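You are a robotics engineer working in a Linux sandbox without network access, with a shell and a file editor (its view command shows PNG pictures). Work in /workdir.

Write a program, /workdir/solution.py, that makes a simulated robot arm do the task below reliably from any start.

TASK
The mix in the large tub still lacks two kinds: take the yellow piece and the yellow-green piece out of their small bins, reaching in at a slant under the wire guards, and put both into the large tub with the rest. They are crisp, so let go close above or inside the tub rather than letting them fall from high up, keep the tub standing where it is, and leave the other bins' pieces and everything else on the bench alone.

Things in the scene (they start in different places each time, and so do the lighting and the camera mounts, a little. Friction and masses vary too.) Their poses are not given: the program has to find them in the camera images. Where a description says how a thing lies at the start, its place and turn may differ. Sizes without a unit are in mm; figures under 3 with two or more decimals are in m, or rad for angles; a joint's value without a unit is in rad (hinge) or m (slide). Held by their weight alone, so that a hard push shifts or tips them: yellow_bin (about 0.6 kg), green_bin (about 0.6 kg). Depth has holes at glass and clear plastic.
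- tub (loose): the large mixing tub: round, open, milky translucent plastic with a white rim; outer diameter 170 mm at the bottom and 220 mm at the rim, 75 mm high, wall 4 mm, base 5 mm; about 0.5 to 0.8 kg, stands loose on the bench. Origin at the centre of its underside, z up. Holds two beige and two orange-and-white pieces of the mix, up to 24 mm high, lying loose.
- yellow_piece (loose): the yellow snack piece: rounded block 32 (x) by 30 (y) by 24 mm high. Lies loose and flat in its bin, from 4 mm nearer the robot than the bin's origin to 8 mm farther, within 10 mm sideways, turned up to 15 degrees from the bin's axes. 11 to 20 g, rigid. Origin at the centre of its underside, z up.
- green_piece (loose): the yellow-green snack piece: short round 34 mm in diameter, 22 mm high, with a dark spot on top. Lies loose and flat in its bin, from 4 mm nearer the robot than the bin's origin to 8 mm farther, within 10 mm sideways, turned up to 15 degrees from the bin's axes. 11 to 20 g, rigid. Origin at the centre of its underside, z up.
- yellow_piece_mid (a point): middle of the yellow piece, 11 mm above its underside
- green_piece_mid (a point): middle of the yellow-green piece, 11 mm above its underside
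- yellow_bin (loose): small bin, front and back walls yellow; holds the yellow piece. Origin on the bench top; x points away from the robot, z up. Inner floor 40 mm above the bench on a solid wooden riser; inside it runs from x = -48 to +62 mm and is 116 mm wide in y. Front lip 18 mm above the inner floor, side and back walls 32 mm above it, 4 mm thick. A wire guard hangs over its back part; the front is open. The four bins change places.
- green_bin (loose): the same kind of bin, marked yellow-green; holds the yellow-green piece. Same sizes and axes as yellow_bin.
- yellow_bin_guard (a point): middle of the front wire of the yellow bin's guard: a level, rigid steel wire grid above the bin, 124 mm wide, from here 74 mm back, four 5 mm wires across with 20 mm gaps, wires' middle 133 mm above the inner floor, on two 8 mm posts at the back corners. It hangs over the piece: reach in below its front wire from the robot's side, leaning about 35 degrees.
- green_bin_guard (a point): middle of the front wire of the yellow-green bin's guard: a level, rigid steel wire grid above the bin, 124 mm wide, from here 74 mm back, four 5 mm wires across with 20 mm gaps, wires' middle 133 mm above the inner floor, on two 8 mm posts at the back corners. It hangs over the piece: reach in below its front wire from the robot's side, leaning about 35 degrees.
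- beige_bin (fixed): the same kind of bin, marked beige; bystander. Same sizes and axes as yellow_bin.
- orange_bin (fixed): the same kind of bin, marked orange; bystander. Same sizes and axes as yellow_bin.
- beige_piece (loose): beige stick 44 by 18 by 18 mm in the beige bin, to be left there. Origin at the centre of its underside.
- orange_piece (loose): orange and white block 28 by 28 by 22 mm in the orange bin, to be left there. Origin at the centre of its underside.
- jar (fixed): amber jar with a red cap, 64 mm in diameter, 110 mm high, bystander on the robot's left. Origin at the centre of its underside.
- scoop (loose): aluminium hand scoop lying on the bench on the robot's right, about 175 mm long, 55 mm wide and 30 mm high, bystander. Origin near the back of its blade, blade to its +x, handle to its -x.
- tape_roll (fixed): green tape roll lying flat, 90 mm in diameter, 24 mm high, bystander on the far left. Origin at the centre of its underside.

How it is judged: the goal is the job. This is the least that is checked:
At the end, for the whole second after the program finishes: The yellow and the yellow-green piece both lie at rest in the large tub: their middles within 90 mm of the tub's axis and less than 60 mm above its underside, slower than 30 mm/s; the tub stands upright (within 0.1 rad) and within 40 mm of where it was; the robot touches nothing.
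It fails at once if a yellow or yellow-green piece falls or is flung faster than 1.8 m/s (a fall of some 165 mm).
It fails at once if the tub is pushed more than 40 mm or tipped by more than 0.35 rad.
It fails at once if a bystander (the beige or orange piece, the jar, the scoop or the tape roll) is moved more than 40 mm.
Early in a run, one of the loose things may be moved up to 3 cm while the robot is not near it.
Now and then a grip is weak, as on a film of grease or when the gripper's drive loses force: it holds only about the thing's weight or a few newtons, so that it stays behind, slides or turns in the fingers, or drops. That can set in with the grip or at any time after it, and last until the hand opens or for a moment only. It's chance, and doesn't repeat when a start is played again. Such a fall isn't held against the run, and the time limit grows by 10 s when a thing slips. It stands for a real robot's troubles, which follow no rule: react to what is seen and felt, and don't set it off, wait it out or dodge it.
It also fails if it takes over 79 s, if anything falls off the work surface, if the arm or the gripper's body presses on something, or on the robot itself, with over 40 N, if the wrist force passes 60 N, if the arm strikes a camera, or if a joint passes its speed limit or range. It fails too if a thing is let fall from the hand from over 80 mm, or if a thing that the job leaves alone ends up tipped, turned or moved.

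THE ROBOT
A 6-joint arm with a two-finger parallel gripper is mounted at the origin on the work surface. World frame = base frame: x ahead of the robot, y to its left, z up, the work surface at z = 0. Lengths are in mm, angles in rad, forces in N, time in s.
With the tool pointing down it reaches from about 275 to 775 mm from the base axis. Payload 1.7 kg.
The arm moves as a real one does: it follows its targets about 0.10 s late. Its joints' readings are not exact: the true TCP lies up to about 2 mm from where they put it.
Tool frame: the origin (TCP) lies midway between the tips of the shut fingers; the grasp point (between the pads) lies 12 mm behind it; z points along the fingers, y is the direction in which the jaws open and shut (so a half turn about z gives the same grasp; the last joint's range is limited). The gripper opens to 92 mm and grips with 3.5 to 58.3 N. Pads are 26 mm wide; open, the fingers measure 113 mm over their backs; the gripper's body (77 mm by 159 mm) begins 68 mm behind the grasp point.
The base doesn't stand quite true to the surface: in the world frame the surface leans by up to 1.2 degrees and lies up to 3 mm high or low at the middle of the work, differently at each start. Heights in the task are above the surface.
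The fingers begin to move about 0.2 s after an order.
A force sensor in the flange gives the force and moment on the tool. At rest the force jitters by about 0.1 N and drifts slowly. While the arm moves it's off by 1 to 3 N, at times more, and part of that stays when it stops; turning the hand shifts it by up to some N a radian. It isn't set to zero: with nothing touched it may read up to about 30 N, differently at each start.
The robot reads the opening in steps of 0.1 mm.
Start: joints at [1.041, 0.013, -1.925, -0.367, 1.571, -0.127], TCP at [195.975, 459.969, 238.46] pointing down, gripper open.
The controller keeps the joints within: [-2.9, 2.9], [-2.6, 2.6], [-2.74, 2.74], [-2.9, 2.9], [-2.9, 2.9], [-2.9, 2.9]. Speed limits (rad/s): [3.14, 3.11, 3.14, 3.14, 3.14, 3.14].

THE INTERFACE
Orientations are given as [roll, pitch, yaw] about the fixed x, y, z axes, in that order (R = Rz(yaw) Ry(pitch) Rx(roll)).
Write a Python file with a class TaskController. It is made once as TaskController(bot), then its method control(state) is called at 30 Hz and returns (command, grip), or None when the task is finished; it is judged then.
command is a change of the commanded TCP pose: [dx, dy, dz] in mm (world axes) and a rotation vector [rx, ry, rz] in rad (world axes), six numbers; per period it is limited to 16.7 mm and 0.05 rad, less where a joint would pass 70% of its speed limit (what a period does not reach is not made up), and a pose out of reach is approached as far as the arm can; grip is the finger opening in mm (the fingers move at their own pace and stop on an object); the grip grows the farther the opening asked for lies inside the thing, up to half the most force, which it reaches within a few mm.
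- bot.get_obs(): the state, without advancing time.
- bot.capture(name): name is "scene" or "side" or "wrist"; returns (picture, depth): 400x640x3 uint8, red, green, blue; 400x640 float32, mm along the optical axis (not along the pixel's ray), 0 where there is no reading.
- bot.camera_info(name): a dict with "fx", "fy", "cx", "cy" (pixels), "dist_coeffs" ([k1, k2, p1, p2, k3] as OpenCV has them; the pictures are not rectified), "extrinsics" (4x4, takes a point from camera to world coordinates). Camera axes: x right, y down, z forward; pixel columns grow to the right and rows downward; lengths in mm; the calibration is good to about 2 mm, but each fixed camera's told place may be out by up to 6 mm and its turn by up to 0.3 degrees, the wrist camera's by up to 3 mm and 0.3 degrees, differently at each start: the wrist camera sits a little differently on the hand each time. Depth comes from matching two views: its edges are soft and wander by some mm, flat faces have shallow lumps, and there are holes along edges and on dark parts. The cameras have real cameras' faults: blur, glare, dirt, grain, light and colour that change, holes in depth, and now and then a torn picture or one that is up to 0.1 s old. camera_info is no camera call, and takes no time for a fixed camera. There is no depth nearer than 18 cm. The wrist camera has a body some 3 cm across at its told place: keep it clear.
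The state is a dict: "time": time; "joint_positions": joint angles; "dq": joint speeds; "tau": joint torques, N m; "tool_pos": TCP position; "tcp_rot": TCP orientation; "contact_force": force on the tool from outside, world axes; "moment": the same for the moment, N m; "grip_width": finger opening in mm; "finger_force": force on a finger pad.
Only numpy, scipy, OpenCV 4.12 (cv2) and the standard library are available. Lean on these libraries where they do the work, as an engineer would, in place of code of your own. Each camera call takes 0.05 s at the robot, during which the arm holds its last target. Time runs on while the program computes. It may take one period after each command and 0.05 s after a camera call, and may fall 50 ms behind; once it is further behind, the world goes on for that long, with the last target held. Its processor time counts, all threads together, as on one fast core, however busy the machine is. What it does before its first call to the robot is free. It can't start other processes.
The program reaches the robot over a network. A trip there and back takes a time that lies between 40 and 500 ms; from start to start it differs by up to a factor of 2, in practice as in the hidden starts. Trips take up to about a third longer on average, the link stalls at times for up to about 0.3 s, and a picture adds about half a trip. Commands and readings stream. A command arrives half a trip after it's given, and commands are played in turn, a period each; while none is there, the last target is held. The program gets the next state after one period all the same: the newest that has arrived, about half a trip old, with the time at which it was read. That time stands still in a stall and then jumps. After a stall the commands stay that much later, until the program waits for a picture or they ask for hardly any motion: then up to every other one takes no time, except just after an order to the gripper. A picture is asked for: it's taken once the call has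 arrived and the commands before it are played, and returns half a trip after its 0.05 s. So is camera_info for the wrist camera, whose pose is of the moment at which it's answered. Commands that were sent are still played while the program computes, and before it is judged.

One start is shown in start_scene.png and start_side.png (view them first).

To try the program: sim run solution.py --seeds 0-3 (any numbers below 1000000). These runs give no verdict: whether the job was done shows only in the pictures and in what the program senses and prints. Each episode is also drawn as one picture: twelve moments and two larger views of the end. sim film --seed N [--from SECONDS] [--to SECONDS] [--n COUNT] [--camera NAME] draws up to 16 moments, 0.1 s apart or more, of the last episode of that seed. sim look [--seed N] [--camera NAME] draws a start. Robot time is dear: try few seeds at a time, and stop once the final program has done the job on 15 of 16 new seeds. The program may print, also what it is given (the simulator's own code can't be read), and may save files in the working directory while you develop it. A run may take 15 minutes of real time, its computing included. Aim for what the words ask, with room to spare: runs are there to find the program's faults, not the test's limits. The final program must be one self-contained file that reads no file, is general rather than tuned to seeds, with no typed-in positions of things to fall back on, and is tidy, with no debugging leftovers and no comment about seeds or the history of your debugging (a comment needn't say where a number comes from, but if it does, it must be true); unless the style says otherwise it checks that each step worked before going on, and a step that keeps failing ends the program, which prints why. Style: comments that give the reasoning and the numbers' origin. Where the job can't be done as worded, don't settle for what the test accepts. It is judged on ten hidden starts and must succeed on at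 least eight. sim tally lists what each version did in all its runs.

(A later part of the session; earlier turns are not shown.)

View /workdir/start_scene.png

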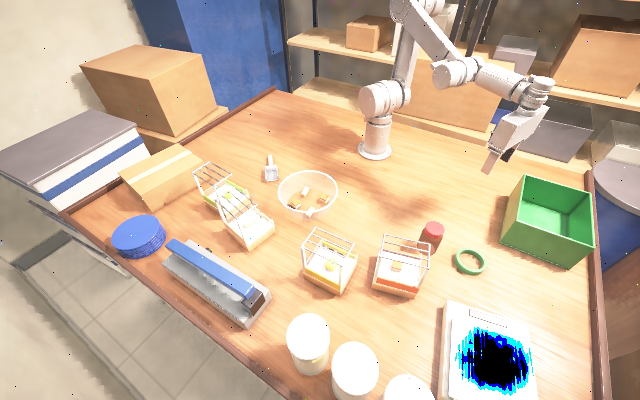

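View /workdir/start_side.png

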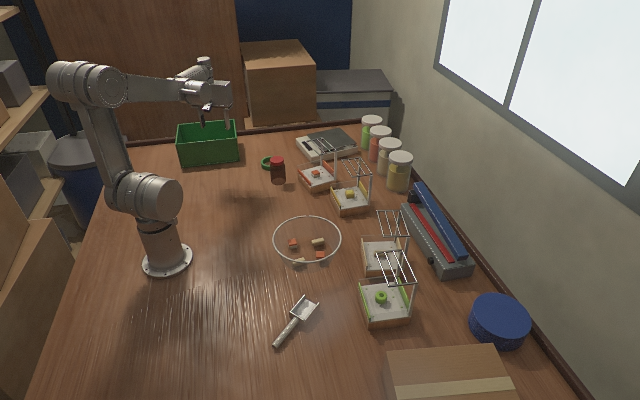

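```bash
cd /workdir; cat > solution.py <<'E'
"""Move the yellow and the yellow-green piece from their guarded bins into the tub.

1. Survey the bench with the wrist camera: find the four bins by the pattern of
   their guards, and tell them apart by the pieces in them. The fixed cameras add
   the tub's rough place and whatever else stands about.
2. For each piece: look at it from close by, choose a slanted grasp that leaves
   room round the hand and the arm, take it, carry it low, and set it down on a
   free spot of the tub's floor.
3. Look into the tub. A piece that is not there is searched for and taken again.

Lengths are in mm, angles in rad. All geometry is done in the bench frame: the
world frame, levelled so that the bench top is z = 0.
"""
from dataclasses import dataclass
from itertools import product

import cv2
import numpy as np
from scipy.optimize import least_squares, linear_sum_assignment
from scipy.spatial import cKDTree
from scipy.spatial.transform import Rotation

RATE = 30.0
UP = np.array([0.0, 0.0, 1.0])
rad = np.radians

# ---- The things: sizes from the task unless noted ----
BIN_FLOOR, BIN_LIP, BIN_WALL, GUARD_Z = 40.0, 58.0, 72.0, 173.0    # above the bench
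BIN_FRONT, BIN_BACK, BIN_SIDE = -48.0, 62.0, 58.0                  # inner faces
WIRES_X = np.linspace(-12.0, 62.0, 4)   # the front wire's x is measured in wrist depth
WIRES_Y = 59.5                          # side wires: 124 wide less one 5 mm wire, halved
TUB_FLOOR, TUB_HEIGHT = 5.0, 75.0
TUB_BASE_R, TUB_RIM_R = 83.0, 108.0     # to the middle of the 4 mm wall
WANTED = ("yellow", "green")
# Each kind's hue (degrees) and saturation as the wrist camera sees them against
# the white bin floor, and its width across from the task.
KINDS = {"yellow": (52, 0.60, 30), "green": (80, 0.60, 34),
         "beige": (45, 0.28, 18), "orange": (17, 0.60, 28)}

# ---- The robot ----
# Link lengths, fitted to logged joint angles and TCP poses: shoulder height, upper
# arm, forearm, sideways offset at joint 4, joint 4 to 5, joint 5 to the TCP.
SHOULDER_Z, UPPER_ARM, FOREARM, SIDE_OFFSET, WRIST_LINK, HAND_LENGTH = (
    259.58, 315.61, 313.52, 63.24, 199.34, 224.01)
ELBOW_LIMIT = 2.66      # the joint's range ends at 2.74
ARM_RADIUS = 40.0       # forearm and wrist measure 35 to 37 in the fixed cameras' depth
CAMERA_RADIUS = 18.0    # 15 for its body and 3 for the error of its told place
PAD_HALF, FINGER_THICK, GRASP_DEPTH, FULL_OPEN = 13.0, 10.5, 12.0, 92.0
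# The gripper's body as boxes in the tool frame. Depth pictures show that its 77 mm
# are a slab of about 44 with a narrow stub on the side away from the camera.
BODY_BOXES = [((-24, -80, -190), (24, 80, -78)), ((-57, -22, -170), (-24, 22, -82)),
              ((-30, -30, -275), (30, 30, -190))]

# ---- Margins ----
# Wanted room round each part. The wrist camera (3) and the joint readings (2) are
# out by up to 5 together; parts that I know less exactly get more.
FINGER_ROOM, BODY_ROOM, ARM_ROOM = 7.0, 15.0, 20.0
LEAST_ROOM = 0.15       # share of the wanted room below which a pose is refused
TIP_GAP = 5.0           # lowest finger corner above the floor: those same 5 mm
CLEAR_Z = 215.0         # a TCP this high passes over the guards
CARRY_Z = 118.0         # a held piece clears the tub's rim, yet has not far to fall
STANDOFF = 110.0        # from here the piece is still seen above the fingertips
SHUT = 6.0              # far inside any piece, so empty fingers close visibly
EMPTY_WIDTH = 16.0      # no wanted piece is thinner than 22
CONTACT_FORCE = 8.0     # well above the 1 to 3 N that moving puts on the sensor
ATTEMPTS = 4


class GiveUp(Exception):
    """The job cannot go on."""


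class Retry(Exception):
    """This attempt at a piece failed; another may work."""


# =============================== Geometry ===============================

def turn2(yaw):
    c, s = np.cos(yaw), np.sin(yaw)
    return np.array([[c, -s], [s, c]])


def bearing(p):
    return np.arctan2(p[1], p[0])


def hand_rotation(yaw, lean, tilt=0.0):
    """Fingers down, then tilted sideways, leaned forward, and turned to head along yaw."""
    return Rotation.from_euler("xyz", [np.pi + tilt, -lean, yaw]).as_matrix()


def line(a, b, step):
    count = int(np.linalg.norm(np.subtract(b, a)) / step) + 2
    return np.linspace(a, b, count)


@dataclass
class Pose:
    p: np.ndarray
    R: np.ndarray

    def backed(self, distance):
        return Pose(self.p - distance * self.R[:, 2], self.R)

    def raised_to(self, z):
        return Pose(np.r_[self.p[:2], max(z, self.p[2])], self.R)

    def turn_to(self, other):
        return Rotation.from_matrix(other.R @ self.R.T).as_rotvec()

    def towards(self, other, shares):
        turns = Rotation.from_rotvec(np.outer(shares, self.turn_to(other))).as_matrix()
        return [Pose(self.p + s * (other.p - self.p), T @ self.R) for s, T in zip(shares, turns)]

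    def travel(self, other):
        """How far the hand moves, counting a turn at the hand's length."""
        return (np.linalg.norm(other.p - self.p)
                + HAND_LENGTH * np.linalg.norm(self.turn_to(other)))


def arm_posture(pose):
    """Joints 1 to 4 and points along forearm and wrist for a world pose; None if out of reach."""
    z = pose.R[:, 2]
    joint5 = pose.p - HAND_LENGTH * z
    radius = np.hypot(*joint5[:2])
    if radius < 2 * SIDE_OFFSET:
        return None
    q1 = bearing(joint5) - np.arcsin(SIDE_OFFSET / radius)
    out, side = np.array([np.cos(q1), np.sin(q1), 0]), np.array([-np.sin(q1), np.cos(q1), 0])
    link = (z @ out) * UP - z[2] * out          # square to both the hand and joint 4's axis
    link /= np.linalg.norm(link)
    joint4 = joint5 - WRIST_LINK * link
    r, h = joint4 @ out, joint4[2] - SHOULDER_Z
    cos_elbow = (r * r + h * h - UPPER_ARM ** 2 - FOREARM ** 2) / (2 * UPPER_ARM * FOREARM)
    # Also refuse a nearly straight elbow, and a wrist that would come near the base column.
    if not np.cos(ELBOW_LIMIT) < cos_elbow < 0.95 or (r < 125 and h < 120):
        return None
    elbow = np.arccos(cos_elbow)
    q2 = np.arctan2(r, h) - np.arctan2(FOREARM * np.sin(elbow), UPPER_ARM + FOREARM * cos_elbow)
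    q4 = np.arctan2(link @ out, link[2]) - q2 - elbow
    forearm = np.sin(q2 + elbow) * out + np.cos(q2 + elbow) * UP
    steps = np.linspace(0, 1, 8)[:, None]
    points = np.vstack([joint4 + steps * WRIST_LINK * link,
                        joint4 + (steps * 125 - 110) * side,        # joint 4's housing
                        joint4 - 48 * side - steps * 200 * forearm])
    return np.array([q1, q2, -elbow, q4]), points


class Bench:
    """The bench frame, and the way from it to the world frame and back."""

    def __init__(self):
        self.R, self.origin = np.eye(3), np.zeros(3)

    def level(self, world_points):
        """Fit the bench top. It leans by up to 1.2 degrees, hence the wide first band."""
        p = world_points[within_reach(world_points)]
        A = np.c_[p[:, :2], np.ones(len(p))]
        plane = np.zeros(3)
        for band in (20, 10, 5, 3, 3):
            near = np.abs(A @ plane - p[:, 2]) < band
            plane = np.linalg.lstsq(A[near], p[near, 2], rcond=None)[0]
        self.R = Rotation.align_vectors([[-plane[0], -plane[1], 1]], [UP])[0].as_matrix()
        self.origin = plane[2] * UP

    def from_world(self, points):
        return (points - self.origin) @ self.R

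    def pose_from_world(self, pose):
        return Pose(self.from_world(pose.p), self.R.T @ pose.R)

    def pose_to_world(self, pose):
        return Pose(self.R @ pose.p + self.origin, self.R @ pose.R)


def within_reach(points):
    """The part of the bench ahead of the robot that the hand can come near."""
    radius = np.hypot(points[:, 0], points[:, 1])
    return (radius > 180) & (radius < 860) & (points[:, 0] > 100)


# =============================== Seeing ===============================

@dataclass
class View:
    """The pixels of a picture that have depth."""
    points: np.ndarray
    colours: np.ndarray
    flat: np.ndarray        # on a level face, so neither a wall nor an edge's smear

    @classmethod
    def from_picture(cls, picture, depth, info, rays):
        T = np.asarray(info["extrinsics"], np.float32)
        points = (rays * depth[..., None]) @ T[:3, :3].T + T[:3, 3]
        z, box = np.ascontiguousarray(points[..., 2]), np.ones((3, 3), np.uint8)
        seen = depth > 0
        spread = cv2.dilate(np.where(seen, z, -1e4), box) - cv2.erode(np.where(seen, z, 1e4), box)
        flat = spread < 3 + depth / 150          # depth noise grows with distance
        return cls(points[seen], cv2.medianBlur(picture, 3)[seen].astype(np.float32), flat[seen])

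    @classmethod
    def merged(cls, views):
        return cls(*(np.concatenate([getattr(v, name) for v in views])
                     for name in ("points", "colours", "flat")))

    def only(self, mask):
        return View(self.points[mask], self.colours[mask], self.flat[mask])

    def between(self, low, high):
        return self.only((self.points[:, 2] > low) & (self.points[:, 2] < high))

    def around(self, xy, radius):
        offset = self.points[:, :2] - xy
        return self.only(np.hypot(offset[:, 0], offset[:, 1]) < radius)


def pixel_rays(info, shape):
    """For each pixel, the point at depth 1 that it sees."""
    K = np.array([[info["fx"], 0, info["cx"]], [0, info["fy"], info["cy"]], [0, 0, 1]])
    pixels = np.dstack(np.meshgrid(np.arange(shape[1]), np.arange(shape[0]))).astype(np.float32)
    xy = cv2.undistortPoints(pixels.reshape(-1, 1, 2), K, np.asarray(info["dist_coeffs"], float))
    return np.dstack([xy.reshape(*shape, 2), np.ones(shape, np.float32)])


class Grid:
    """A square top-down map."""

    def __init__(self, middle, half_width, cell):
        self.cell, self.size = cell, 2 * int(half_width / cell) + 1
        self.corner = np.asarray(middle, float) - cell * (self.size // 2)

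    def index(self, points):
        """Rows and columns; points beyond the map land on its border."""
        ij = np.rint((points[:, :2] - self.corner) / self.cell).astype(int)
        return tuple(np.clip(ij, 0, self.size - 1).T)

    def covered(self, points):
        image = np.zeros((self.size, self.size), np.float32)
        image[self.index(points)] = 1
        image[[0, -1]] = image[:, [0, -1]] = 0
        return image

    def place(self, ij):
        return self.corner + self.cell * np.asarray(ij)

    def template_cells(self, half_width):
        n = int(half_width / self.cell)
        return self.cell * np.dstack(np.mgrid[-n:n + 1, -n:n + 1])


def match(image, plus, minus):
    """At each place, the covered share of the cells `plus` less that of the cells `minus`."""
    kernel = plus / plus.sum() - minus / max(minus.sum(), 1)
    return cv2.filter2D(image, -1, kernel.astype(np.float32), borderType=cv2.BORDER_CONSTANT)


def wire_distance(xy):
    """Distance to the nearest guard wire, for points in the bin's own axes."""
    x, y = xy[..., 0], np.abs(xy[..., 1])
    across = np.hypot(np.abs(x[..., None] - WIRES_X).min(-1), np.maximum(y - WIRES_Y, 0))
    along = np.hypot(y - WIRES_Y, x - np.clip(x, WIRES_X[0], WIRES_X[-1]))
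    return np.minimum(across, along)


def inside_bin(xy, grown):
    x, y = xy[..., 0], np.abs(xy[..., 1])
    return (x > BIN_FRONT - grown) & (x < BIN_BACK + grown) & (y < BIN_SIDE + grown)


@dataclass
class Bin:
    xy: np.ndarray
    yaw: float

    def local(self, points):
        return (points[..., :2] - self.xy) @ turn2(self.yaw)

    def contains(self, points, grown=0.0):
        return inside_bin(self.local(points), grown)

    def outline(self):
        """Points along the middle of its walls, posts and wires."""
        front, back, side = BIN_FRONT - 2, BIN_BACK + 2, BIN_SIDE + 2
        edges = [((front, -side, z), (front, side, z)) for z in np.linspace(10, BIN_LIP - 2, 4)]
        edges += [((x, -WIRES_Y, GUARD_Z), (x, WIRES_Y, GUARD_Z)) for x in WIRES_X]
        for z in np.linspace(10, BIN_WALL - 2, 5):
            edges += [((back, -side, z), (back, side, z))]
            edges += [((front, y, z), (back, y, z)) for y in (-side, side)]
        for y in (-WIRES_Y, WIRES_Y):
            edges += [((WIRES_X[0], y, GUARD_Z), (back, y, GUARD_Z)),
                      ((BIN_BACK, y, BIN_WALL), (BIN_BACK, y, GUARD_Z))]
        p = np.vstack([line(a, b, 5) for a, b in edges])
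        return np.c_[p[:, :2] @ turn2(self.yaw).T + self.xy, p[:, 2]]


def find_bins(view, middle, half_width, yaws, count, least_score):
    """Up to `count` bins: match guard and floor from above, then fit the wires exactly."""
    grid = Grid(middle, half_width, 3.0)
    wires = view.between(GUARD_Z - 9, GUARD_Z + 9).points
    wire_map = grid.covered(wires)
    floor_map = (grid.covered(view.between(BIN_FLOOR - 6, BIN_WALL).points)
                 - grid.covered(view.between(-10, 10).points))
    cells, scores = grid.template_cells(96), []
    for yaw in yaws:
        local = cells @ turn2(yaw)
        distance, floor = wire_distance(local), inside_bin(local, 0)
        # The floor settles which wire is the front one when part of the guard is hidden.
        scores.append(0.7 * match(wire_map, distance < 2, (distance > 6) & (distance < 13))
                      + 0.3 * match(floor_map, floor, np.zeros_like(floor)))
    scores, bins = np.array(scores), []
    for _ in range(count):
        k, i, j = np.unravel_index(scores.argmax(), scores.shape)
        if scores[k, i, j] < least_score:
            break
        rough = Bin(grid.place((i, j)), yaws[k])
        near = wires[wire_distance(rough.local(wires)) < 7][::3]
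        fit = least_squares(lambda v: wire_distance(Bin(v[:2], v[2]).local(near)),
                            [*rough.xy, rough.yaw], loss="soft_l1", f_scale=2,
                            x_scale=[1, 1, 0.02], max_nfev=15).x
        bins.append(Bin(fit[:2], fit[2]))
        apart = int(100 / grid.cell)             # two bins cannot stand closer than this
        scores[:, max(i - apart, 0):i + apart, max(j - apart, 0):j + apart] = 0
    return bins


def find_tub(view, middle, half_width):
    """The tub's axis, from its white rim (the wall gives no depth), or None."""
    grid = Grid(middle, half_width, 4.0)
    rim = view.between(TUB_HEIGHT - 10, TUB_HEIGHT + 8).points
    off = np.abs(np.linalg.norm(grid.template_cells(132), axis=2) - TUB_RIM_R)
    score = match(grid.covered(rim), off < 4, (off > 10) & (off < 22))
    if score.max() < 0.15:                       # the hand may hide over half of the rim
        return None
    centre = grid.place(np.unravel_index(score.argmax(), score.shape))
    rim = rim[np.abs(np.linalg.norm(rim[:, :2] - centre, axis=1) - TUB_RIM_R) < 9, :2]
    return least_squares(lambda c: np.linalg.norm(rim - c, axis=1) - TUB_RIM_R, centre,
                         loss="soft_l1", f_scale=2).x


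def tub_outline(centre):
    a = np.linspace(0, 2 * np.pi, 130, endpoint=False)
    rings = [(np.interp(z, [0, TUB_HEIGHT], [TUB_BASE_R, TUB_RIM_R]), z)
             for z in np.linspace(10, TUB_HEIGHT, 6)]
    return np.vstack([np.c_[centre[0] + r * np.cos(a), centre[1] + r * np.sin(a), 0 * a + z]
                      for r, z in rings])


def find_clutter(view, bins, tub):
    """Points on whatever else stands about. Level tops are drawn down to the bench,
    because the jar's clear wall gives no depth."""
    tops = view.between(12, CLEAR_Z - 15)
    p = tops.points[tops.flat & within_reach(tops.points)]
    # Leave out the bins and the tub, with 35 mm to spare since one may have been moved,
    # but keep the heights at which they have no level face: the jar may stand beside them.
    near_bin = np.any([b.contains(p, 35) for b in bins], axis=0)
    near_tub = np.linalg.norm(p[:, :2] - tub, axis=1) < TUB_RIM_R + 35
    p = p[~(near_bin & (p[:, 2] > 125) | (near_bin | near_tub) & (p[:, 2] < 95))]
    grid, box = Grid((0, 0), 870, 6.0), np.ones((3, 3), np.uint8)
    height = np.zeros((grid.size, grid.size), np.float32)
    np.maximum.at(height, grid.index(p), p[:, 2])
    height = cv2.dilate(cv2.medianBlur(height, 3), box)     # drop specks, restore lost edges
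    foot = cv2.erode(height, box)
    layers = [(height > 0, height)]
    layers += [((foot < z) & (z < height), np.full_like(height, z)) for z in range(10, 200, 15)]
    return np.vstack([np.c_[grid.place(np.argwhere(cells)), z[cells]] for cells, z in layers])


@dataclass
class Piece:
    xy: np.ndarray
    yaw: float              # direction of the first of its two sides
    sides: np.ndarray
    floor: float
    top: float
    colour: np.ndarray

    @classmethod
    def from_top(cls, view, floor):
        xy, sides, angle = cv2.minAreaRect(view.points[:, :2].astype(np.float32))
        return cls(np.array(xy), rad(angle), np.array(sides), floor,
                   np.percentile(view.points[:, 2], 80), np.median(view.colours, axis=0))

    def is_whole(self):
        """Of the size of a wanted piece, lying on any face, with slack for soft edges."""
        return self.sides.min() > 18 and 24 < self.sides.max() < 46 and self.top - self.floor > 18


def blobs(view):
    """Split into patches that hang together as seen from above, the largest first."""
    if len(view.points) == 0:
        return []
    low, high = view.points[:, :2].min(0), view.points[:, :2].max(0)
    grid, box = Grid((low + high) / 2, (high - low).max() / 2 + 12, 2.0), np.ones((3, 3), np.uint8)
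    image = cv2.morphologyEx(grid.covered(view.points), cv2.MORPH_CLOSE, box)
    image = cv2.morphologyEx(image, cv2.MORPH_OPEN, box)
    _, labels, stats, _ = cv2.connectedComponentsWithStats(image.astype(np.uint8))
    label, area = labels[grid.index(view.points)], stats[:, cv2.CC_STAT_AREA] * grid.cell ** 2
    return [view.only(label == k) for k in np.argsort(-area) if k and area[k] > 150]


def tops_on(view, floor):
    """Level faces as high above a floor as a piece's top, however the piece lies."""
    view = view.between(floor + 13, floor + 40)
    return view.only(view.flat)


def piece_in_bin(view, a_bin):
    tops = tops_on(view, BIN_FLOOR)
    patches = blobs(tops.only(a_bin.contains(tops.points, -5)))
    return Piece.from_top(patches[0], BIN_FLOOR) if patches else None


def chroma(colours):
    """Colour without brightness, as a plane vector: hue is its angle, saturation its length."""
    rgb = np.asarray(colours, np.float32).reshape(-1, 1, 3)
    hue, saturation, _ = cv2.cvtColor(rgb, cv2.COLOR_RGB2HSV)[:, 0].T
    return np.c_[np.cos(rad(hue)), np.sin(rad(hue))] * saturation[:, None]


def name_bins(view, bins):
    """The bins by kind, and each kind's colour in this light; None if a piece is not seen."""
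    pieces = [piece_in_bin(view, b) for b in bins]
    if any(piece is None for piece in pieces):
        return None
    floors = view.between(BIN_FLOOR - 4, BIN_FLOOR + 4)
    white = np.median(floors.colours[np.any([b.contains(floors.points, -10) for b in bins], 0)], 0)
    hue, saturation, width = np.array(list(KINDS.values())).T
    expected = np.c_[np.cos(rad(hue)), np.sin(rad(hue))] * saturation[:, None]
    # Glare can bleach yellow to beige, so width counts too: 40 mm weigh as full saturation.
    cost = [np.sum((chroma(piece.colour / white) - expected) ** 2, axis=1)
            + ((piece.sides.min() - width) / 40) ** 2 for piece in pieces]
    kinds = [list(KINDS)[k] for k in linear_sum_assignment(cost)[1]]
    return dict(zip(kinds, bins)), {k: piece.colour for k, piece in zip(kinds, pieces)}


class Scene:
    """What is known to stand on the bench."""

    def __init__(self, bins, palette, tub, clutter):
        self.bins, self.palette, self.tub, self.clutter = bins, palette, tub, clutter
        self.mix = np.empty((0, 3))              # points on what lies in the tub

    def update_bins(self, view):
        """Follow the two loose bins, where they are in full view; returns those kinds."""
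        seen = []
        for kind in WANTED:
            old = self.bins[kind]
            nearby = view.only(old.contains(view.points, 45))
            found = find_bins(nearby, old.xy, 140, old.yaw + rad(np.arange(-12, 13, 3)), 1, 0.7)
            if found:
                self.bins[kind] = found[0]
                seen.append(kind)
        return seen

    def bin_at(self, xy):
        return next((b for b in self.bins.values() if b.contains(xy)), None)

    def in_tub(self, piece):
        # Even a piece against the wall has its middle well within the base's radius.
        return np.linalg.norm(piece.xy - self.tub) < TUB_BASE_R

    def looks_like(self, colours, kind):
        distance = [np.linalg.norm(chroma(colours) - chroma(c), axis=1)
                    for c in self.palette.values()]
        return np.argmin(distance, axis=0) == list(self.palette).index(kind)

    def find_piece(self, view, kind):
        """The piece of that kind, be it in a bin, in the tub or on the bench; or None."""
        for bin_kind, a_bin in self.bins.items():
            piece = piece_in_bin(view, a_bin) if bin_kind in WANTED else None
            if piece and piece.is_whole() and self.looks_like(piece.colour, kind)[0]:
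                return piece
        tops = tops_on(view, 0.0)
        near_bin = np.any([b.contains(tops.points, 7) for b in self.bins.values()], axis=0)
        for patch in blobs(tops.only(within_reach(tops.points) & ~near_bin)):
            # Pieces that touch make one patch, which only their colours can split.
            parts = [patch] + blobs(patch.only(self.looks_like(patch.colours, kind)))[:1]
            for part in parts:
                piece = Piece.from_top(part, 0.0)
                if piece.is_whole() and self.looks_like(piece.colour, kind)[0]:
                    return piece
        piece = piece_in_bin(view, self.bins[kind])     # there it is known without its colour
        return piece if piece and piece.is_whole() else None

    def obstacles(self):
        return np.vstack([b.outline() for b in self.bins.values()]
                         + [tub_outline(self.tub), self.clutter, self.mix])


# =============================== Planning ===============================

@dataclass
class Grasp:
    pose: Pose
    opening: float
    lean: float
    corners: np.ndarray     # of the piece once it is held, in the tool frame


class Planner:
    """Chooses poses and ways that leave room round the hand, its camera and the arm."""

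    SKIN = 2.5              # obstacle points lie in the middle of walls and wires

    def __init__(self, scene, bench, camera_mount):
        self.scene, self.bench, self.camera_mount = scene, bench, camera_mount
        self.points = scene.obstacles()
        self.tree = cKDTree(self.points)

    def room(self, pose, opening, held=None):
        """The tightest gap as a share of the room wanted there, at most 1."""
        posture = arm_posture(self.bench.pose_to_world(pose))
        if posture is None:
            return 0.0
        arm = self.bench.from_world(posture[1])
        balls = [(arm, ARM_RADIUS, ARM_ROOM),
                 ([pose.p + pose.R @ self.camera_mount.p], CAMERA_RADIUS, BODY_ROOM)]
        if held is not None:
            balls.append((pose.p + held @ pose.R.T, 0.0, BODY_ROOM))
        shares = [1.0, (arm[:, 2].min() - ARM_RADIUS) / ARM_ROOM]
        for centres, radius, wanted in balls:
            gap = self.tree.query(centres, distance_upper_bound=radius + wanted + self.SKIN)[0]
            shares.append((gap.min() - radius - self.SKIN) / wanted)
        local = self.points[self.tree.query_ball_point(pose.backed(125).p, 165)] - pose.p
        local = local @ pose.R
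        local[:, 1] = np.abs(local[:, 1])        # the hand is symmetric, so one finger will do
        finger = ((-PAD_HALF, opening / 2, -80), (PAD_HALF, opening / 2 + FINGER_THICK, 0))
        for (low, high), wanted in [(finger, FINGER_ROOM)] + [(b, BODY_ROOM) for b in BODY_BOXES]:
            outside = local - np.clip(local, low, high)
            gap = np.sqrt(np.einsum("ij,ij->i", outside, outside).min(initial=1e6))
            shares.append((gap - self.SKIN) / wanted)
        return min(shares)

    def best(self, options, build):
        """The option with the least sum of its own cost and a price for lack of room.

        An option is (cost, *arguments); build(*arguments) gives the result, the poses
        that need room, and the other arguments of room(). Cheap options are tried
        first, so the search ends as soon as no later one can win.
        """
        least, choice = np.inf, None
        for cost, *arguments in sorted(options, key=lambda option: option[0]):
            if cost >= least:
                break
            result, poses, hand = build(*arguments)
            total = cost
            for pose in poses:
                room = self.room(pose, *hand)
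                total = max(total, cost + 6 * (1 / room - 1) if room > LEAST_ROOM else np.inf)
                if total >= least:
                    break
            if total < least:
                least, choice = total, result
        return choice

    def viewpoint(self, target, distance, above_axis, lean):
        """A pose from which the target is seen that angle above the optical axis (the
        fingers hide the lower part of the picture), leaning about as asked."""
        a_bin = self.scene.bin_at(target[:2])
        yaw = a_bin.yaw if a_bin else bearing(target)

        def build(its_lean, its_distance):
            R = hand_rotation(yaw, its_lean)
            ray = R @ self.camera_mount.R @ [0, -np.sin(above_axis), np.cos(above_axis)]
            pose = Pose(target - its_distance * ray - R @ self.camera_mount.p, R)
            pose = pose.raised_to(CLEAR_Z)
            return pose, [pose], (FULL_OPEN,)

        return self.best([(abs(its_lean - lean) + extra / 300, its_lean, distance + extra)
                          for its_lean in rad(np.arange(-10, 41, 5)) for extra in (0, 50, 100)],
                         build)

    def grasp(self, piece, is_round, extra_gap):
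        """How to take a piece: in a bin leaning 35 degrees, elsewhere upright, and with the
        pads flat on its sides, unless other things stand in the way of that."""
        a_bin = self.scene.bin_at(piece.xy)
        heading, liked_lean = (a_bin.yaw, 35) if a_bin else (bearing(piece.xy), 5)
        square = (piece.yaw - heading + np.pi / 4) % (np.pi / 2) - np.pi / 4
        start, span = heading + (0 if is_round else square), 6 if a_bin else 12
        options = []
        for turn, lean, tilt, spare in product(np.arange(-span, span + 1) * 7.5,
                                               range(15 if a_bin else -10, 51, 5),
                                               (0, -10, 10), (22, 12)):
            askew = 0 if is_round else (turn + 45) % 90 - 45
            yaw = start + rad(turn)
            if abs(askew) <= 30 and abs(yaw - bearing(piece.xy)) < rad(100):
                cost = (((lean - liked_lean) / 10) ** 2 + (askew / 10) ** 2 + (tilt / 7) ** 2
                        + ((yaw - heading) / rad(35)) ** 2 + (22 - spare) / 8)
                options.append((cost, yaw, rad(lean), rad(tilt), spare))

        def build(yaw, lean, tilt, spare):
            extent = np.abs(turn2(piece.yaw - yaw)) @ piece.sides
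            length, width = [piece.sides.max()] * 2 if is_round else extent
            R, opening = hand_rotation(yaw, lean, tilt), width + spare
            # The grasp point goes over the piece's middle, as low as the finger corners allow.
            dip = PAD_HALF * abs(R[2, 0]) + (opening / 2 + FINGER_THICK) * abs(R[2, 1])
            pose = Pose(np.r_[piece.xy + GRASP_DEPTH * R[:2, 2],
                              piece.floor + TIP_GAP + extra_gap + dip], R)
            corners = np.array([np.r_[piece.xy + turn2(yaw) @ (x, y), z] for x, y, z in product(
                (-length / 2, length / 2), (-width / 2, width / 2), (piece.floor, piece.top))])
            return (Grasp(pose, opening, lean, (corners - pose.p) @ R),
                    [pose.backed(d) for d in np.linspace(0, STANDOFF, 5)], (opening,))

        return self.best(options, build)

    def release(self, grasp, opening):
        """Where to let go: just above a free spot of the tub's floor. The more of its lean
        the hand keeps, the flatter the piece lands, but the rim allows only part of it."""
        tub, mix = self.scene.tub, self.scene.mix
        offsets = Grid(tub, 0, 6.0).template_cells(54).reshape(-1, 2)
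        spots = tub + offsets[np.linalg.norm(offsets, axis=1) <= 54]
        free = TUB_BASE_R - 2 - np.linalg.norm(spots - tub, axis=1)
        if len(mix):
            free = np.minimum(free, cKDTree(mix[:, :2]).query(spots)[0])
        # 28 mm hold the piece's half diagonal of 22 with some to spare.
        options = [((max(28 - free[k], 0) / 4) ** 2 - free[k] / 50 + abs(turn) / 40
                    + abs(rad(lean) - grasp.lean) * 3 + (drop - 5) / 5,
                    spots[k], rad(turn), rad(lean), drop)
                   for k, turn, lean, drop in product(np.argsort(-free)[:16], (0, -30, 30, -60, 60),
                                                      (20, 10, 0, -10), (5, 11, 17))]

        def build(spot, turn, lean, drop):
            R = hand_rotation(bearing(tub) + turn, lean)
            corners = grasp.corners @ R.T
            pose = Pose(np.r_[spot - corners[:, :2].mean(0),
                              TUB_FLOOR + drop - corners[:, 2].min()], R)
            return pose, [pose.raised_to(z) for z in np.linspace(pose.p[2], CARRY_Z, 4)], (opening,)

        return self.best(options, build)

    def route(self, start, goal, opening, held=None):
        """Waypoints to the goal: straight, else after backing out, else over the top."""
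        def build(back, height):
            stops = [start]
            for stop in (start.backed(back), start.backed(back).raised_to(height),
                         goal.raised_to(height), goal):
                if stops[-1].travel(stop) > 0.01:
                    stops.append(stop)
            poses = [pose for a, b in zip(stops, stops[1:])
                     for pose in a.towards(b, line(0.0, 1.0, 15 / a.travel(b))[1:])]
            return stops[1:], poses, (opening, held)

        return self.best([(back / 60 + height / 100, back, height)
                          for back in (0, 40, 80) for height in (0, 145, 175, CLEAR_Z, 300)], build)


# =============================== Acting ===============================

class TaskController:
    """The job is one generator: each yield is one period's command."""

    def __init__(self, bot):
        self.bot = bot
        self.bench = Bench()
        self.rays = {}
        self.state = self.target = self.scene = self.camera_mount = None
        self.grip = FULL_OPEN
        self.last_held_at = None
        self.job = self.run()

    def control(self, state):
        self.state = state
        if self.target is None:
            self.target = self.measured_pose()
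        if self.grip == SHUT and self.is_holding():
            self.last_held_at = self.bench.from_world(state["tool_pos"])[:2]
        try:
            return next(self.job), self.grip
        except StopIteration:
            self.say("done: both pieces were seen in the tub")
        except GiveUp as reason:
            self.say(f"giving up: {reason}")
        return None

    def say(self, text):
        print(f"{self.state['time']:5.1f} s  {text}")

    # ---- Motion. self.target is the commanded pose, in the world frame. ----

    def measured_pose(self):
        return Pose(np.array(self.state["tool_pos"], float),
                    Rotation.from_euler("xyz", self.state["tcp_rot"]).as_matrix())

    def here(self):
        return self.bench.pose_from_world(self.target)

    def is_holding(self):
        return self.state["grip_width"] > EMPTY_WIDTH

    def wait(self, seconds, until=lambda: False):
        """Hold still, by the robot's clock, which stands while the link stalls."""
        end = self.state["time"] + seconds
        while self.state["time"] < end and not until():
            yield np.zeros(6)
        return until()

    def glide(self, goal, speed):
        """Commands for a straight move that starts and ends softly, at that top speed."""
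        start, goal = self.target, self.bench.pose_to_world(goal)
        postures = [arm_posture(pose) for pose in start.towards(goal, np.linspace(0, 1, 9))]
        joints = np.array([posture[0] for posture in postures if posture is not None])
        sweep = 8 * np.abs(np.diff(joints, axis=0)).max() if len(joints) > 1 else 0
        # The controller drops what exceeds 2.2 rad/s at a joint or 1.5 rad/s at the hand.
        seconds = np.pi / 2 * max(np.linalg.norm(goal.p - start.p) / speed, sweep / 1.6,
                                  np.linalg.norm(start.turn_to(goal)) / 1.0, 0.2)
        shares = (1 - np.cos(np.linspace(0, np.pi, int(seconds * RATE) + 2)[1:])) / 2
        for pose in start.towards(goal, shares):
            command = np.r_[pose.p - self.target.p, self.target.turn_to(pose)]
            self.target = pose
            yield command

    def has_arrived(self):
        return (self.measured_pose().travel(self.target) < 3
                and np.abs(self.state["dq"]).max() < 0.03)

    def move(self, goal, speed=350.0):
        """Go there and come to rest, making up for any part that the controller dropped."""
        for _ in range(3):
            yield from self.glide(goal, speed)
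            if (yield from self.wait(1.5, self.has_arrived)):
                return
            self.target = self.measured_pose()
        raise GiveUp("the arm does not reach the pose it is sent to")

    def feel_to(self, goal, speed):
        """Go there slowly; on a touch, ease off by 4 mm and return False."""
        start, rest = self.here(), np.array(self.state["contact_force"])

        def touching():
            return np.linalg.norm(self.state["contact_force"] - rest) > CONTACT_FORCE

        for command in self.glide(goal, speed):
            yield command
            if touching():
                break
        else:
            yield from self.wait(1.0, lambda: touching() or self.has_arrived())
        if not touching():
            return True
        at = self.bench.pose_from_world(self.measured_pose())
        back = (start.p - goal.p) / np.linalg.norm(start.p - goal.p)
        yield from self.move(Pose(at.p + 4 * back, at.R))
        return False

    def planner(self):
        return Planner(self.scene, self.bench, self.camera_mount)

    def travel(self, goal, held=None, speed=350.0):
        opening = max(self.grip, self.state["grip_width"])
        stops = self.planner().route(self.here(), goal, opening, held)
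        if stops is None:
            raise GiveUp("there is no clear way for the arm")
        for stop in stops[:-1]:
            yield from self.glide(stop, speed)
        yield from self.move(goal, speed)

    # ---- Looking ----

    def capture(self, name):
        """A view in the world frame."""
        picture, depth = self.bot.capture(name)
        info = self.bot.camera_info(name)
        if name not in self.rays:
            self.rays[name] = pixel_rays(info, depth.shape)
        if name == "wrist" and self.camera_mount is None:
            hand, T = self.measured_pose(), np.asarray(info["extrinsics"])
            self.camera_mount = Pose(hand.R.T @ (T[:3, 3] - hand.p), hand.R.T @ T[:3, :3])
        return View.from_picture(picture, depth, info, self.rays[name])

    def levelled(self, view, near=None):
        """The view in the bench frame, with the bench as this picture shows it at z = 0.

        A close wrist view (`near` a place) also corrects the frame's own height, since
        it tells best how high the hand is above the bench there.
        """
        view = View(self.bench.from_world(view.points), view.colours, view.flat)
        view = view.between(-15, CLEAR_Z)
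        top = (view if near is None else view.around(near, 220)).between(-10, 10).points
        top = top[within_reach(top)]
        if len(top) > 2000:
            rise = np.median(top[:, 2])
            view.points[:, 2] -= rise
            if near is not None:
                self.bench.origin = self.bench.origin + rise * UP
        return view

    def look(self, near):
        yield from self.wait(0.1)                # a picture may be 0.1 s old
        return self.levelled(self.capture("wrist"), near)

    def look_at(self, target, distance, above_axis, lean, held=None):
        pose = self.planner().viewpoint(target, distance, above_axis, lean)
        if pose is None:
            raise Retry("no viewpoint is within reach")
        yield from self.travel(pose, held)
        return (yield from self.look(target[:2]))

    def survey(self):
        """Look over the outer half of the reach from high up, until all is found."""
        views = []
        for x, y in ((455, 150), (455, -170), (400, 0), (520, 0)):
            yield from self.move(Pose(np.array([x, y, 440.0]), hand_rotation(0, rad(22))), 420)
            yield from self.wait(0.1)
            views.append(self.capture("wrist"))
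            if len(views) < 2:                   # left and right together cover the width
                continue
            self.bench.level(View.merged(views).points[::7])
            wrist = View.merged([self.levelled(view) for view in views])
            bins = find_bins(wrist, (550, 0), 560, rad(np.arange(-30, 31, 3)), 4, 0.45)
            named = name_bins(wrist, bins) if len(bins) == 4 else None
            fixed = View.merged([self.levelled(self.capture(name)) for name in ("scene", "side")])
            both = View.merged([wrist, fixed])
            tub = find_tub(both.only(within_reach(both.points)), (450, 0), 500)
            if named and tub is not None:
                self.scene = Scene(*named, tub, find_clutter(both, bins, tub))
                return
        raise GiveUp("the tub and four bins with a piece each were not all found")

    def inspect_tub(self, held=None):
        """Look straight down into the tub: where it stands and what lies in it."""
        scene = self.scene
        for distance in (420, 450, 480):
            view = yield from self.look_at(np.r_[scene.tub, TUB_FLOOR], distance,
                                           rad(12), rad(5), held)
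            centre = find_tub(view, scene.tub, 180)
            if centre is not None:
                tops = tops_on(view, 0.0).around(centre, TUB_BASE_R)
                patches = [patch.points[::6] for patch in blobs(tops)]
                scene.tub, scene.mix = centre, np.vstack(patches + [np.empty((0, 3))])
                return view
        raise GiveUp("the tub is no longer to be seen")

    def inspect(self, xy, kind):
        """Look at a place from close by; a bin from the front, below its guard."""
        in_bin = self.scene.bin_at(xy) is not None
        view = yield from self.look_at(np.r_[xy, BIN_FLOOR * in_bin + 12], 385,
                                       rad(5), rad(30 if in_bin else 10))
        self.scene.update_bins(view)
        return self.scene.find_piece(view, kind)

    def locate(self, kind, likely):
        """Find a piece: where it is likely to be, else in its bin, the tub, or far about."""
        home = self.scene.bins[kind].xy
        for xy in (likely, home, self.scene.tub):
            piece = yield from self.inspect(xy, kind)
            if piece:
                break
        else:
            piece = yield from self.search_widely(kind)
        if not self.scene.in_tub(piece) and np.linalg.norm(piece.xy - xy) > 45:
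            piece = yield from self.inspect(piece.xy, kind)     # edge views are less exact
        if piece is None:
            raise Retry("it was lost from sight")
        return piece

    def search_widely(self, kind):
        for radius, angle in ((560, 0.4), (560, -0.4), (330, -0.5), (330, 0.5)):
            target = np.r_[turn2(angle) @ (radius, 0), 0]
            view = yield from self.look_at(target, 620, rad(10), rad(5))
            piece = self.scene.find_piece(view, kind)
            if piece:
                return piece
        raise GiveUp(f"the {kind} piece is nowhere to be seen")

    # ---- The job ----

    def approach(self, kind, piece, extra_gap):
        """Stand off from the piece, and look again until it lies where the plan has it."""
        for _ in range(3):
            is_round = kind == "green" and piece.sides.min() > 27       # not lying on its side
            grasp = self.planner().grasp(piece, is_round, extra_gap)
            if grasp is None:
                raise Retry("there is no room for the hand round it")
            self.grip = grasp.opening
            yield from self.travel(grasp.pose.backed(STANDOFF))
            view = yield from self.look(piece.xy)
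            again = self.scene.find_piece(view.around(piece.xy, 70), kind)
            if again is None or np.linalg.norm(again.xy - piece.xy) > 8:
                piece = yield from self.locate(kind, piece.xy)          # its bin may have moved too
            elif np.linalg.norm(again.xy - piece.xy) > 3:
                piece = again
            else:
                return grasp
        raise Retry("it does not show in the same place twice")

    def close_fingers(self):
        """Grip, and feel that the grip is firm: on a piece the force rises to some 29 N."""
        self.grip = SHUT
        yield from self.wait(1.5, lambda: self.state["finger_force"] > 15 or not self.is_holding())
        yield from self.wait(0.15)
        return self.is_holding() and self.state["finger_force"] > 8

    def pick(self, kind, piece):
        for extra_gap in (0.0, 3.0):             # after a touch, try a little higher
            grasp = yield from self.approach(kind, piece, extra_gap)
            yield from self.move(grasp.pose.backed(25), 160)
            if (yield from self.feel_to(grasp.pose, 45)):
                break
            yield from self.move(grasp.pose.backed(STANDOFF), 160)
        else:
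            raise Retry("the hand touched something on the way in")
        gripped = yield from self.close_fingers()
        if not gripped:
            yield from self.open_fingers(grasp.opening)
        way_out = (CARRY_Z - grasp.pose.p[2]) / -grasp.pose.R[2, 2]
        yield from self.move(grasp.pose.backed(way_out), 160)
        if not gripped:
            raise Retry("the fingers got no firm grip")
        return grasp

    def open_fingers(self, opening):
        self.grip = opening
        if not (yield from self.wait(2.0, lambda: self.state["grip_width"] > opening - 2)):
            self.say("the fingers did not open fully")

    def check_held(self):
        if not self.is_holding():
            raise Retry("it slipped from the fingers")

    def place(self, grasp):
        scene = self.scene
        for _ in range(3):
            self.check_held()
            opening = self.state["grip_width"] + 12
            release = self.planner().release(grasp, opening)
            if release is None:
                raise GiveUp("there is no room for the hand in the tub")
            hover = release.raised_to(CARRY_Z)
            yield from self.travel(hover, grasp.corners, 280)
            self.check_held()
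            centre = find_tub((yield from self.look(scene.tub)), scene.tub, 180)
            if centre is not None and np.linalg.norm(centre - scene.tub) < 6:
                break
            yield from self.inspect_tub(grasp.corners)          # it was moved meanwhile
        else:
            raise GiveUp("the tub does not show in the same place twice")
        self.check_held()
        yield from self.move(release.raised_to(release.p[2] + 22), 160)
        # A touch means that the piece hangs lower than planned and is already down.
        yield from self.feel_to(release, 45)
        yield from self.open_fingers(opening)
        yield from self.wait(0.15)               # let it settle before the fingers rise
        yield from self.move(hover, 200)

    def deliver(self, kind):
        """Bring one piece into the tub, from wherever an attempt before has left it."""
        scene = self.scene
        likely = scene.bins[kind].xy
        for _ in range(ATTEMPTS):
            try:
                self.grip, self.last_held_at = FULL_OPEN, None
                piece = yield from self.locate(kind, likely)
                likely = piece.xy
                if not scene.in_tub(piece):
                    grasp = yield from self.pick(kind, piece)
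                    yield from self.place(grasp)
                view = yield from self.inspect_tub()
                piece = scene.find_piece(view, kind)
                if piece is None or not scene.in_tub(piece):
                    raise Retry("it is not seen in the tub")
                self.say(f"the {kind} piece lies in the tub")
                return view
            except Retry as reason:
                self.say(f"{kind} piece: {reason}")
                likely = likely if self.last_held_at is None else self.last_held_at
        raise GiveUp(f"{ATTEMPTS} attempts at the {kind} piece failed")

    def run(self):
        yield from self.survey()
        yield from self.inspect_tub()
        # The nearer bin goes first, so that it is freshly measured when the arm reaches past it.
        for kind in sorted(WANTED, key=lambda k: self.scene.bins[k].xy[0]):
            yield from self.deliver(kind)
E
cat > mkdev.py <<'E'
# builds dev.py = solution.py + logging (pictures, states, plans)
import sys
src=open('solution.py').read()
src+='''
import pickle as _pk, time as _t, os as _os
_Base=TaskController
_best=Planner.best
def _b(self,options,build):
    t=_t.process_time(); r=_best(self,options,build); n=build.__qualname__.split('.')[1]; t=_t.process_time()-t
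    if r is None: print('   plan',n,'NONE',round(t,2))
    elif n=='grasp': print('   grasp p',r.pose.p.round(1),'rpy',Rotation.from_matrix(r.pose.R).as_euler('xyz',degrees=True).round(0),'open %.0f room %.2f cpu %.2f'%(r.opening,self.room(r.pose,r.opening),t))
    elif n=='release': print('   release rel',(r.p-np.r_[self.scene.tub,0]).round(1),'rpy',Rotation.from_matrix(r.R).as_euler('xyz',degrees=True).round(0),'room %.2f cpu %.2f'%(self.room(r,44),t))
    elif n=='route' and (len(r)>1 or t>.3): print('   route',[s.p.round(0).tolist() for s in r],round(t,2))
    return r
Planner.best=_b
_fp=Scene.find_piece
def _f(self,view,kind):
    p=_fp(self,view,kind)
    print('   see',kind,None if p is None else (p.xy.round(1).tolist(),p.sides.round(1).tolist(),round(float(np.degrees(p.yaw))),round(float(p.top-p.floor),1),p.colour.tolist()))
    return p
Scene.find_piece=_f
class _Bot:
    def __init__(s,b,o): s.b=b; s.o=o
    def capture(s,n): s.l=s.b.capture(n); return s.l
    def camera_info(s,n):
        i=s.b.camera_info(n); s.o.append((n,*s.l,i,s.b.get_obs())); return i
class TaskController(_Base):
    def __init__(s,bot):
        s.out=[]; s.log=[]; super().__init__(_Bot(bot,s.out))
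    def survey(s):
        yield from super().survey()
        s.say('bins '+str({k:(b.xy.round(0).tolist(),round(float(np.degrees(b.yaw)))) for k,b in s.scene.bins.items()})+' tub '+str(s.scene.tub.round(0)))
    def close_fingers(s):
        f=s.state['contact_force'].copy(); r=yield from super().close_fingers()
        s.say('closed w %.1f f %.1f dF %s'%(s.state['grip_width'],s.state['finger_force'],(s.state['contact_force']-f).round(1))); return r
    def feel_to(s,g,v):
        r=yield from super().feel_to(g,v)
        if not r: s.say('TOUCH')
        return r
    #HOOK
    def control(s,st):
        try: r=super().control(st)
        except Exception:
            import traceback; print(traceback.format_exc()); r=None
        s.log.append((st,s.grip,s.target.p))
        if r is None:
            n='data/r_%d.pkl'%(_t.time()*1000%1e8); _pk.dump((s.out,s.log),open(n,'wb')); print(n)
        return r
'''
if len(sys.argv)>1: src=src.replace('    #HOOK\n',open(sys.argv[1]).read())
open('dev.py','w').write(src)
E
cat > off.py <<'E'
import pickle,glob,time,numpy as np
import solution as S
from solution import *
for f in sorted(glob.glob('data/q_*')):
    o,_=pickle.load(open(f,'rb'))
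    V=[View.from_picture(im,d,ci,pixel_rays(ci,d.shape)) for c,im,d,ci,st in o]
    c=TaskController(None); c.bench.level(View.merged(V[2:3]).points[::7])
    t=time.time();w=View.merged([c.levelled(v) for v in V[2:5]]);bins=find_bins(w,(550,0),560,rad(np.arange(-30,31,3)),4,.45);print(time.time()-t,bins)
    n=name_bins(w,bins);print(n[1],[piece_in_bin(w,b).sides for b in bins])
    both=View.merged([w]+[c.levelled(v) for v in V[:2]]);tub=find_tub(both.only(within_reach(both.points)),(450,0),500);print(tub)
    sc=Scene(*n,tub,find_clutter(both,bins,tub));print(len(sc.clutter),time.time()-t)
    st=o[2][4];R=Rotation.from_euler('xyz',st['tcp_rot']).as_matrix();T=o[2][3]['extrinsics'];m=Pose(R.T@(T[:3,3]-st['tool_pos']),R.T@T[:3,:3])
    print(arm_posture(Pose(st['tool_pos'],R))[0],st['joint_positions'])
    for v in V[3:7]:
        v=c.levelled(v); t=time.time();s=sc.update_bins(v)
        for k in s:
            p=sc.find_piece(v,k);print(k,sc.bins[k],p,time.time()-t)
    for k in WANTED:
        p=sc.find_piece(w,k);t=time.time();P=Planner(sc,c.bench,m);g=P.grasp(p,k=='green',0)
        print(k,g and (g.pose.p,Rotation.from_matrix(g.pose.R).as_euler('xyz',degrees=True),g.opening,P.room(g.pose,g.opening)),time.time()-t)
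E
python3 off.py
```

```text
0.8705065250396729 [Bin(xy=array([ 674.4168068 , -116.87727544]), yaw=np.float64(-0.14966435812639542)), Bin(xy=array([ 568.788827, -331.650533]), yaw=np.float64(-0.1650637224827492)), Bin(xy=array([700.11390919, 135.90102437]), yaw=np.float64(0.11128348327188825)), Bin(xy=array([632.72740986, 334.79315464]), yaw=np.float64(0.1604204251648043))]
{'yellow': array([208., 189., 103.], dtype=float32), 'green': array([151., 179.,  87.], dtype=float32), 'beige': array([219., 200., 164.], dtype=float32), 'orange': array([230., 174., 149.], dtype=float32)} [array([31.51700592, 30.99542046]), array([32.28542709, 31.79422379]), array([43.18061066, 17.81210136]), array([26.34603119, 24.84889412])]
[492.54769578  -5.44685971]
6681 1.1965861320495605
[-0.18458621 -0.51763133 -2.26106091 -0.56774498] [-0.18458621 -0.51763133 -2.26106091 -0.56774498  1.64245364 -0.17054615]
yellow Bin(xy=array([ 675.28709523, -117.8913226 ]), yaw=np.float64(-0.1475622390074673)) Piece(xy=array([ 672.39849854, -122.79953766]), yaw=np.float64(1.4663621957021478), sides=array([31.13999939, 30.14082718]), floor=40.0, top=np.float64(65.36599351698682), colour=array([220., 201., 143.], dtype=float32)) 0.13383769989013672
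green Bin(xy=array([ 569.01781813, -331.74676353]), yaw=np.float64(-0.17505607991977368)) Piece(xy=array([ 567.10223389, -323.35241699]), yaw=np.float64(0.05044912605672529), sides=array([30.41460991, 29.24433136]), floor=40.0, top=np.float64(62.73817711268627), colour=array([156., 183.,  90.], dtype=float32)) 0.1447899341583252
yellow Bin(xy=array([ 674.04740618, -115.8145008 ]), yaw=np.float64(-0.1503651747017956)) Piece(xy=array([ 671.57275391, -121.23345947]), yaw=np.float64(1.478115125066831), sides=array([27.32552338, 30.20922089]), floor=40.0, top=np.float64(65.09890511156583), colour=array([208., 185.,  98.], dtype=float32)) 0.10068130493164062
yellow (array([ 677.47874811, -123.2303561 ,   51.5       ]), array([180.        , -30.        ,  -9.50003815]), np.float64(53.67768859863281), 1.0) 0.019844532012939453
green (array([ 573.46278265, -323.48235185,   52.45649367]), array([180.        , -35.        , -10.02997456]), np.float64(54.28542709350586), 1.0) 0.017087936401367188
0.8085694313049316 [Bin(xy=array([631.10694058, 108.24449298]), yaw=np.float64(0.02854605940971783)), Bin(xy=array([639.79755884, -40.4144908 ]), yaw=np.float64(0.11026950121429552)), Bin(xy=array([ 641.51612656, -298.68566619]), yaw=np.float64(-0.017089424195553173)), Bin(xy=array([619.37127265, 328.8722614 ]), yaw=np.float64(0.04106281098790497))]
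{'beige': array([177., 155., 127.], dtype=float32), 'yellow': array([158., 141.,  77.], dtype=float32), 'green': array([132., 158.,  77.], dtype=float32), 'orange': array([174., 104.,  83.], dtype=float32)} [array([41.20718765, 17.72233391]), array([31.06822205, 31.1012516 ]), array([32.52415085, 31.40903091]), array([26.14702606, 29.06459808])]
[418.00981441 101.96793668]
6535 1.129420518875122
[-0.18456871 -0.51749504 -2.26102923 -0.56773227] [-0.18456871 -0.51749504 -2.26102923 -0.56773227  1.64245071 -0.17052808]
green Bin(xy=array([ 641.48565135, -299.04829193]), yaw=np.float64(-0.01582059144290785)) Piece(xy=array([ 639.71081543, -307.14541626]), yaw=np.float64(0.01835011201702748), sides=array([28.6344471 , 30.86253738]), floor=40.0, top=np.float64(62.61647449031532), colour=array([144., 171.,  84.], dtype=float32)) 0.10743880271911621
yellow Bin(xy=array([639.27364803, -39.55429138]), yaw=np.float64(0.10917721826635084)) Piece(xy=array([642.15692139, -43.40136719]), yaw=np.float64(0.361480641873461), sides=array([30.55484009, 26.57424355]), floor=40.0, top=np.float64(64.80383145130028), colour=array([158., 139.,  76.], dtype=float32)) 0.10102057456970215
yellow Bin(xy=array([639.43814066, -38.81500951]), yaw=np.float64(0.11133671654945566)) Piece(xy=array([642.02398682, -43.11977386]), yaw=np.float64(0.2997700728312267), sides=array([29.88698959, 29.32038498]), floor=40.0, top=np.float64(64.8377377029521), colour=array([143., 125.,  67.], dtype=float32)) 0.09964370727539062
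yellow (array([649.49603771, -43.01213359,  52.45649367]), array([180.        , -35.        ,  18.89167786]), np.float64(53.10125160217285), 1.0) 0.01710796356201172
green (array([ 645.63065208, -306.13378962,   52.45649367]), array([180.        , -35.        ,  -0.90645312]), np.float64(54.52415084838867), 1.0) 0.018086671829223633
0.8522520065307617 [Bin(xy=array([ 530.30653666, -164.30628219]), yaw=np.float64(-0.025785335336704723)), Bin(xy=array([704.56613188,  72.29470439]), yaw=np.float64(-0.01045586324585193)), Bin(xy=array([710.05264531, -99.76344875]), yaw=np.float64(-0.05904282308449638)), Bin(xy=array([616.81425306, 290.74662156]), yaw=np.float64(-0.03747863253611808))]
{'yellow': array([196., 185.,  95.], dtype=float32), 'beige': array([219., 206., 156.], dtype=float32), 'green': array([163., 203.,  99.], dtype=float32), 'orange': array([210., 123.,  79.], dtype=float32)} [array([31.66417313, 29.83866882]), array([41.71864319, 19.35381126]), array([30.07038498, 28.87489128]), array([25.72042274, 23.54648209])]
[407.17984585 155.16635549]
6479 1.1369898319244385
[-0.18459175 -0.51755482 -2.26106214 -0.56776238] [-0.18459175 -0.51755482 -2.26106214 -0.56776238  1.64244348 -0.17052156]
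yellow Bin(xy=array([ 530.02290085, -164.90321287]), yaw=np.float64(-0.02857834575991437)) Piece(xy=array([ 525.32672119, -163.07551575]), yaw=np.float64(0.19363954141361106), sides=array([29.64763832, 27.75665092]), floor=40.0, top=np.float64(64.69566967943784), colour=array([184., 175.,  89.], dtype=float32)) 0.10207605361938477
green Bin(xy=array([709.99855624, -99.66514867]), yaw=np.float64(-0.058410043697056685)) Piece(xy=array([709.43408203, -96.66332245]), yaw=np.float64(0.17154334378349406), sides=array([29.28085899, 28.87489128]), floor=40.0, top=np.float64(62.65939971679826), colour=array([167., 211.,  99.], dtype=float32)) 0.10862588882446289
green Bin(xy=array([709.82277311, -98.91550354]), yaw=np.float64(-0.05325632002436733)) Piece(xy=array([710.50158691, -95.77285767]), yaw=np.float64(0.24083060612700385), sides=array([29.99063492, 29.53873634]), floor=40.0, top=np.float64(62.35605169893176), colour=array([167., 210., 101.], dtype=float32)) 0.09757137298583984
yellow (array([ 533.1322728 , -160.20269924,   52.45649367]), array([180.        , -35.        ,  13.58618259]), np.float64(51.83866882324219), 1.0) 0.0175173282623291
green (array([714.45849247, -98.42096273,  57.00841346]), array([170.        , -30.        ,  -3.05136237]), np.float64(52.25810241699219), np.float64(0.6737318282116238)) 0.5517013072967529
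```

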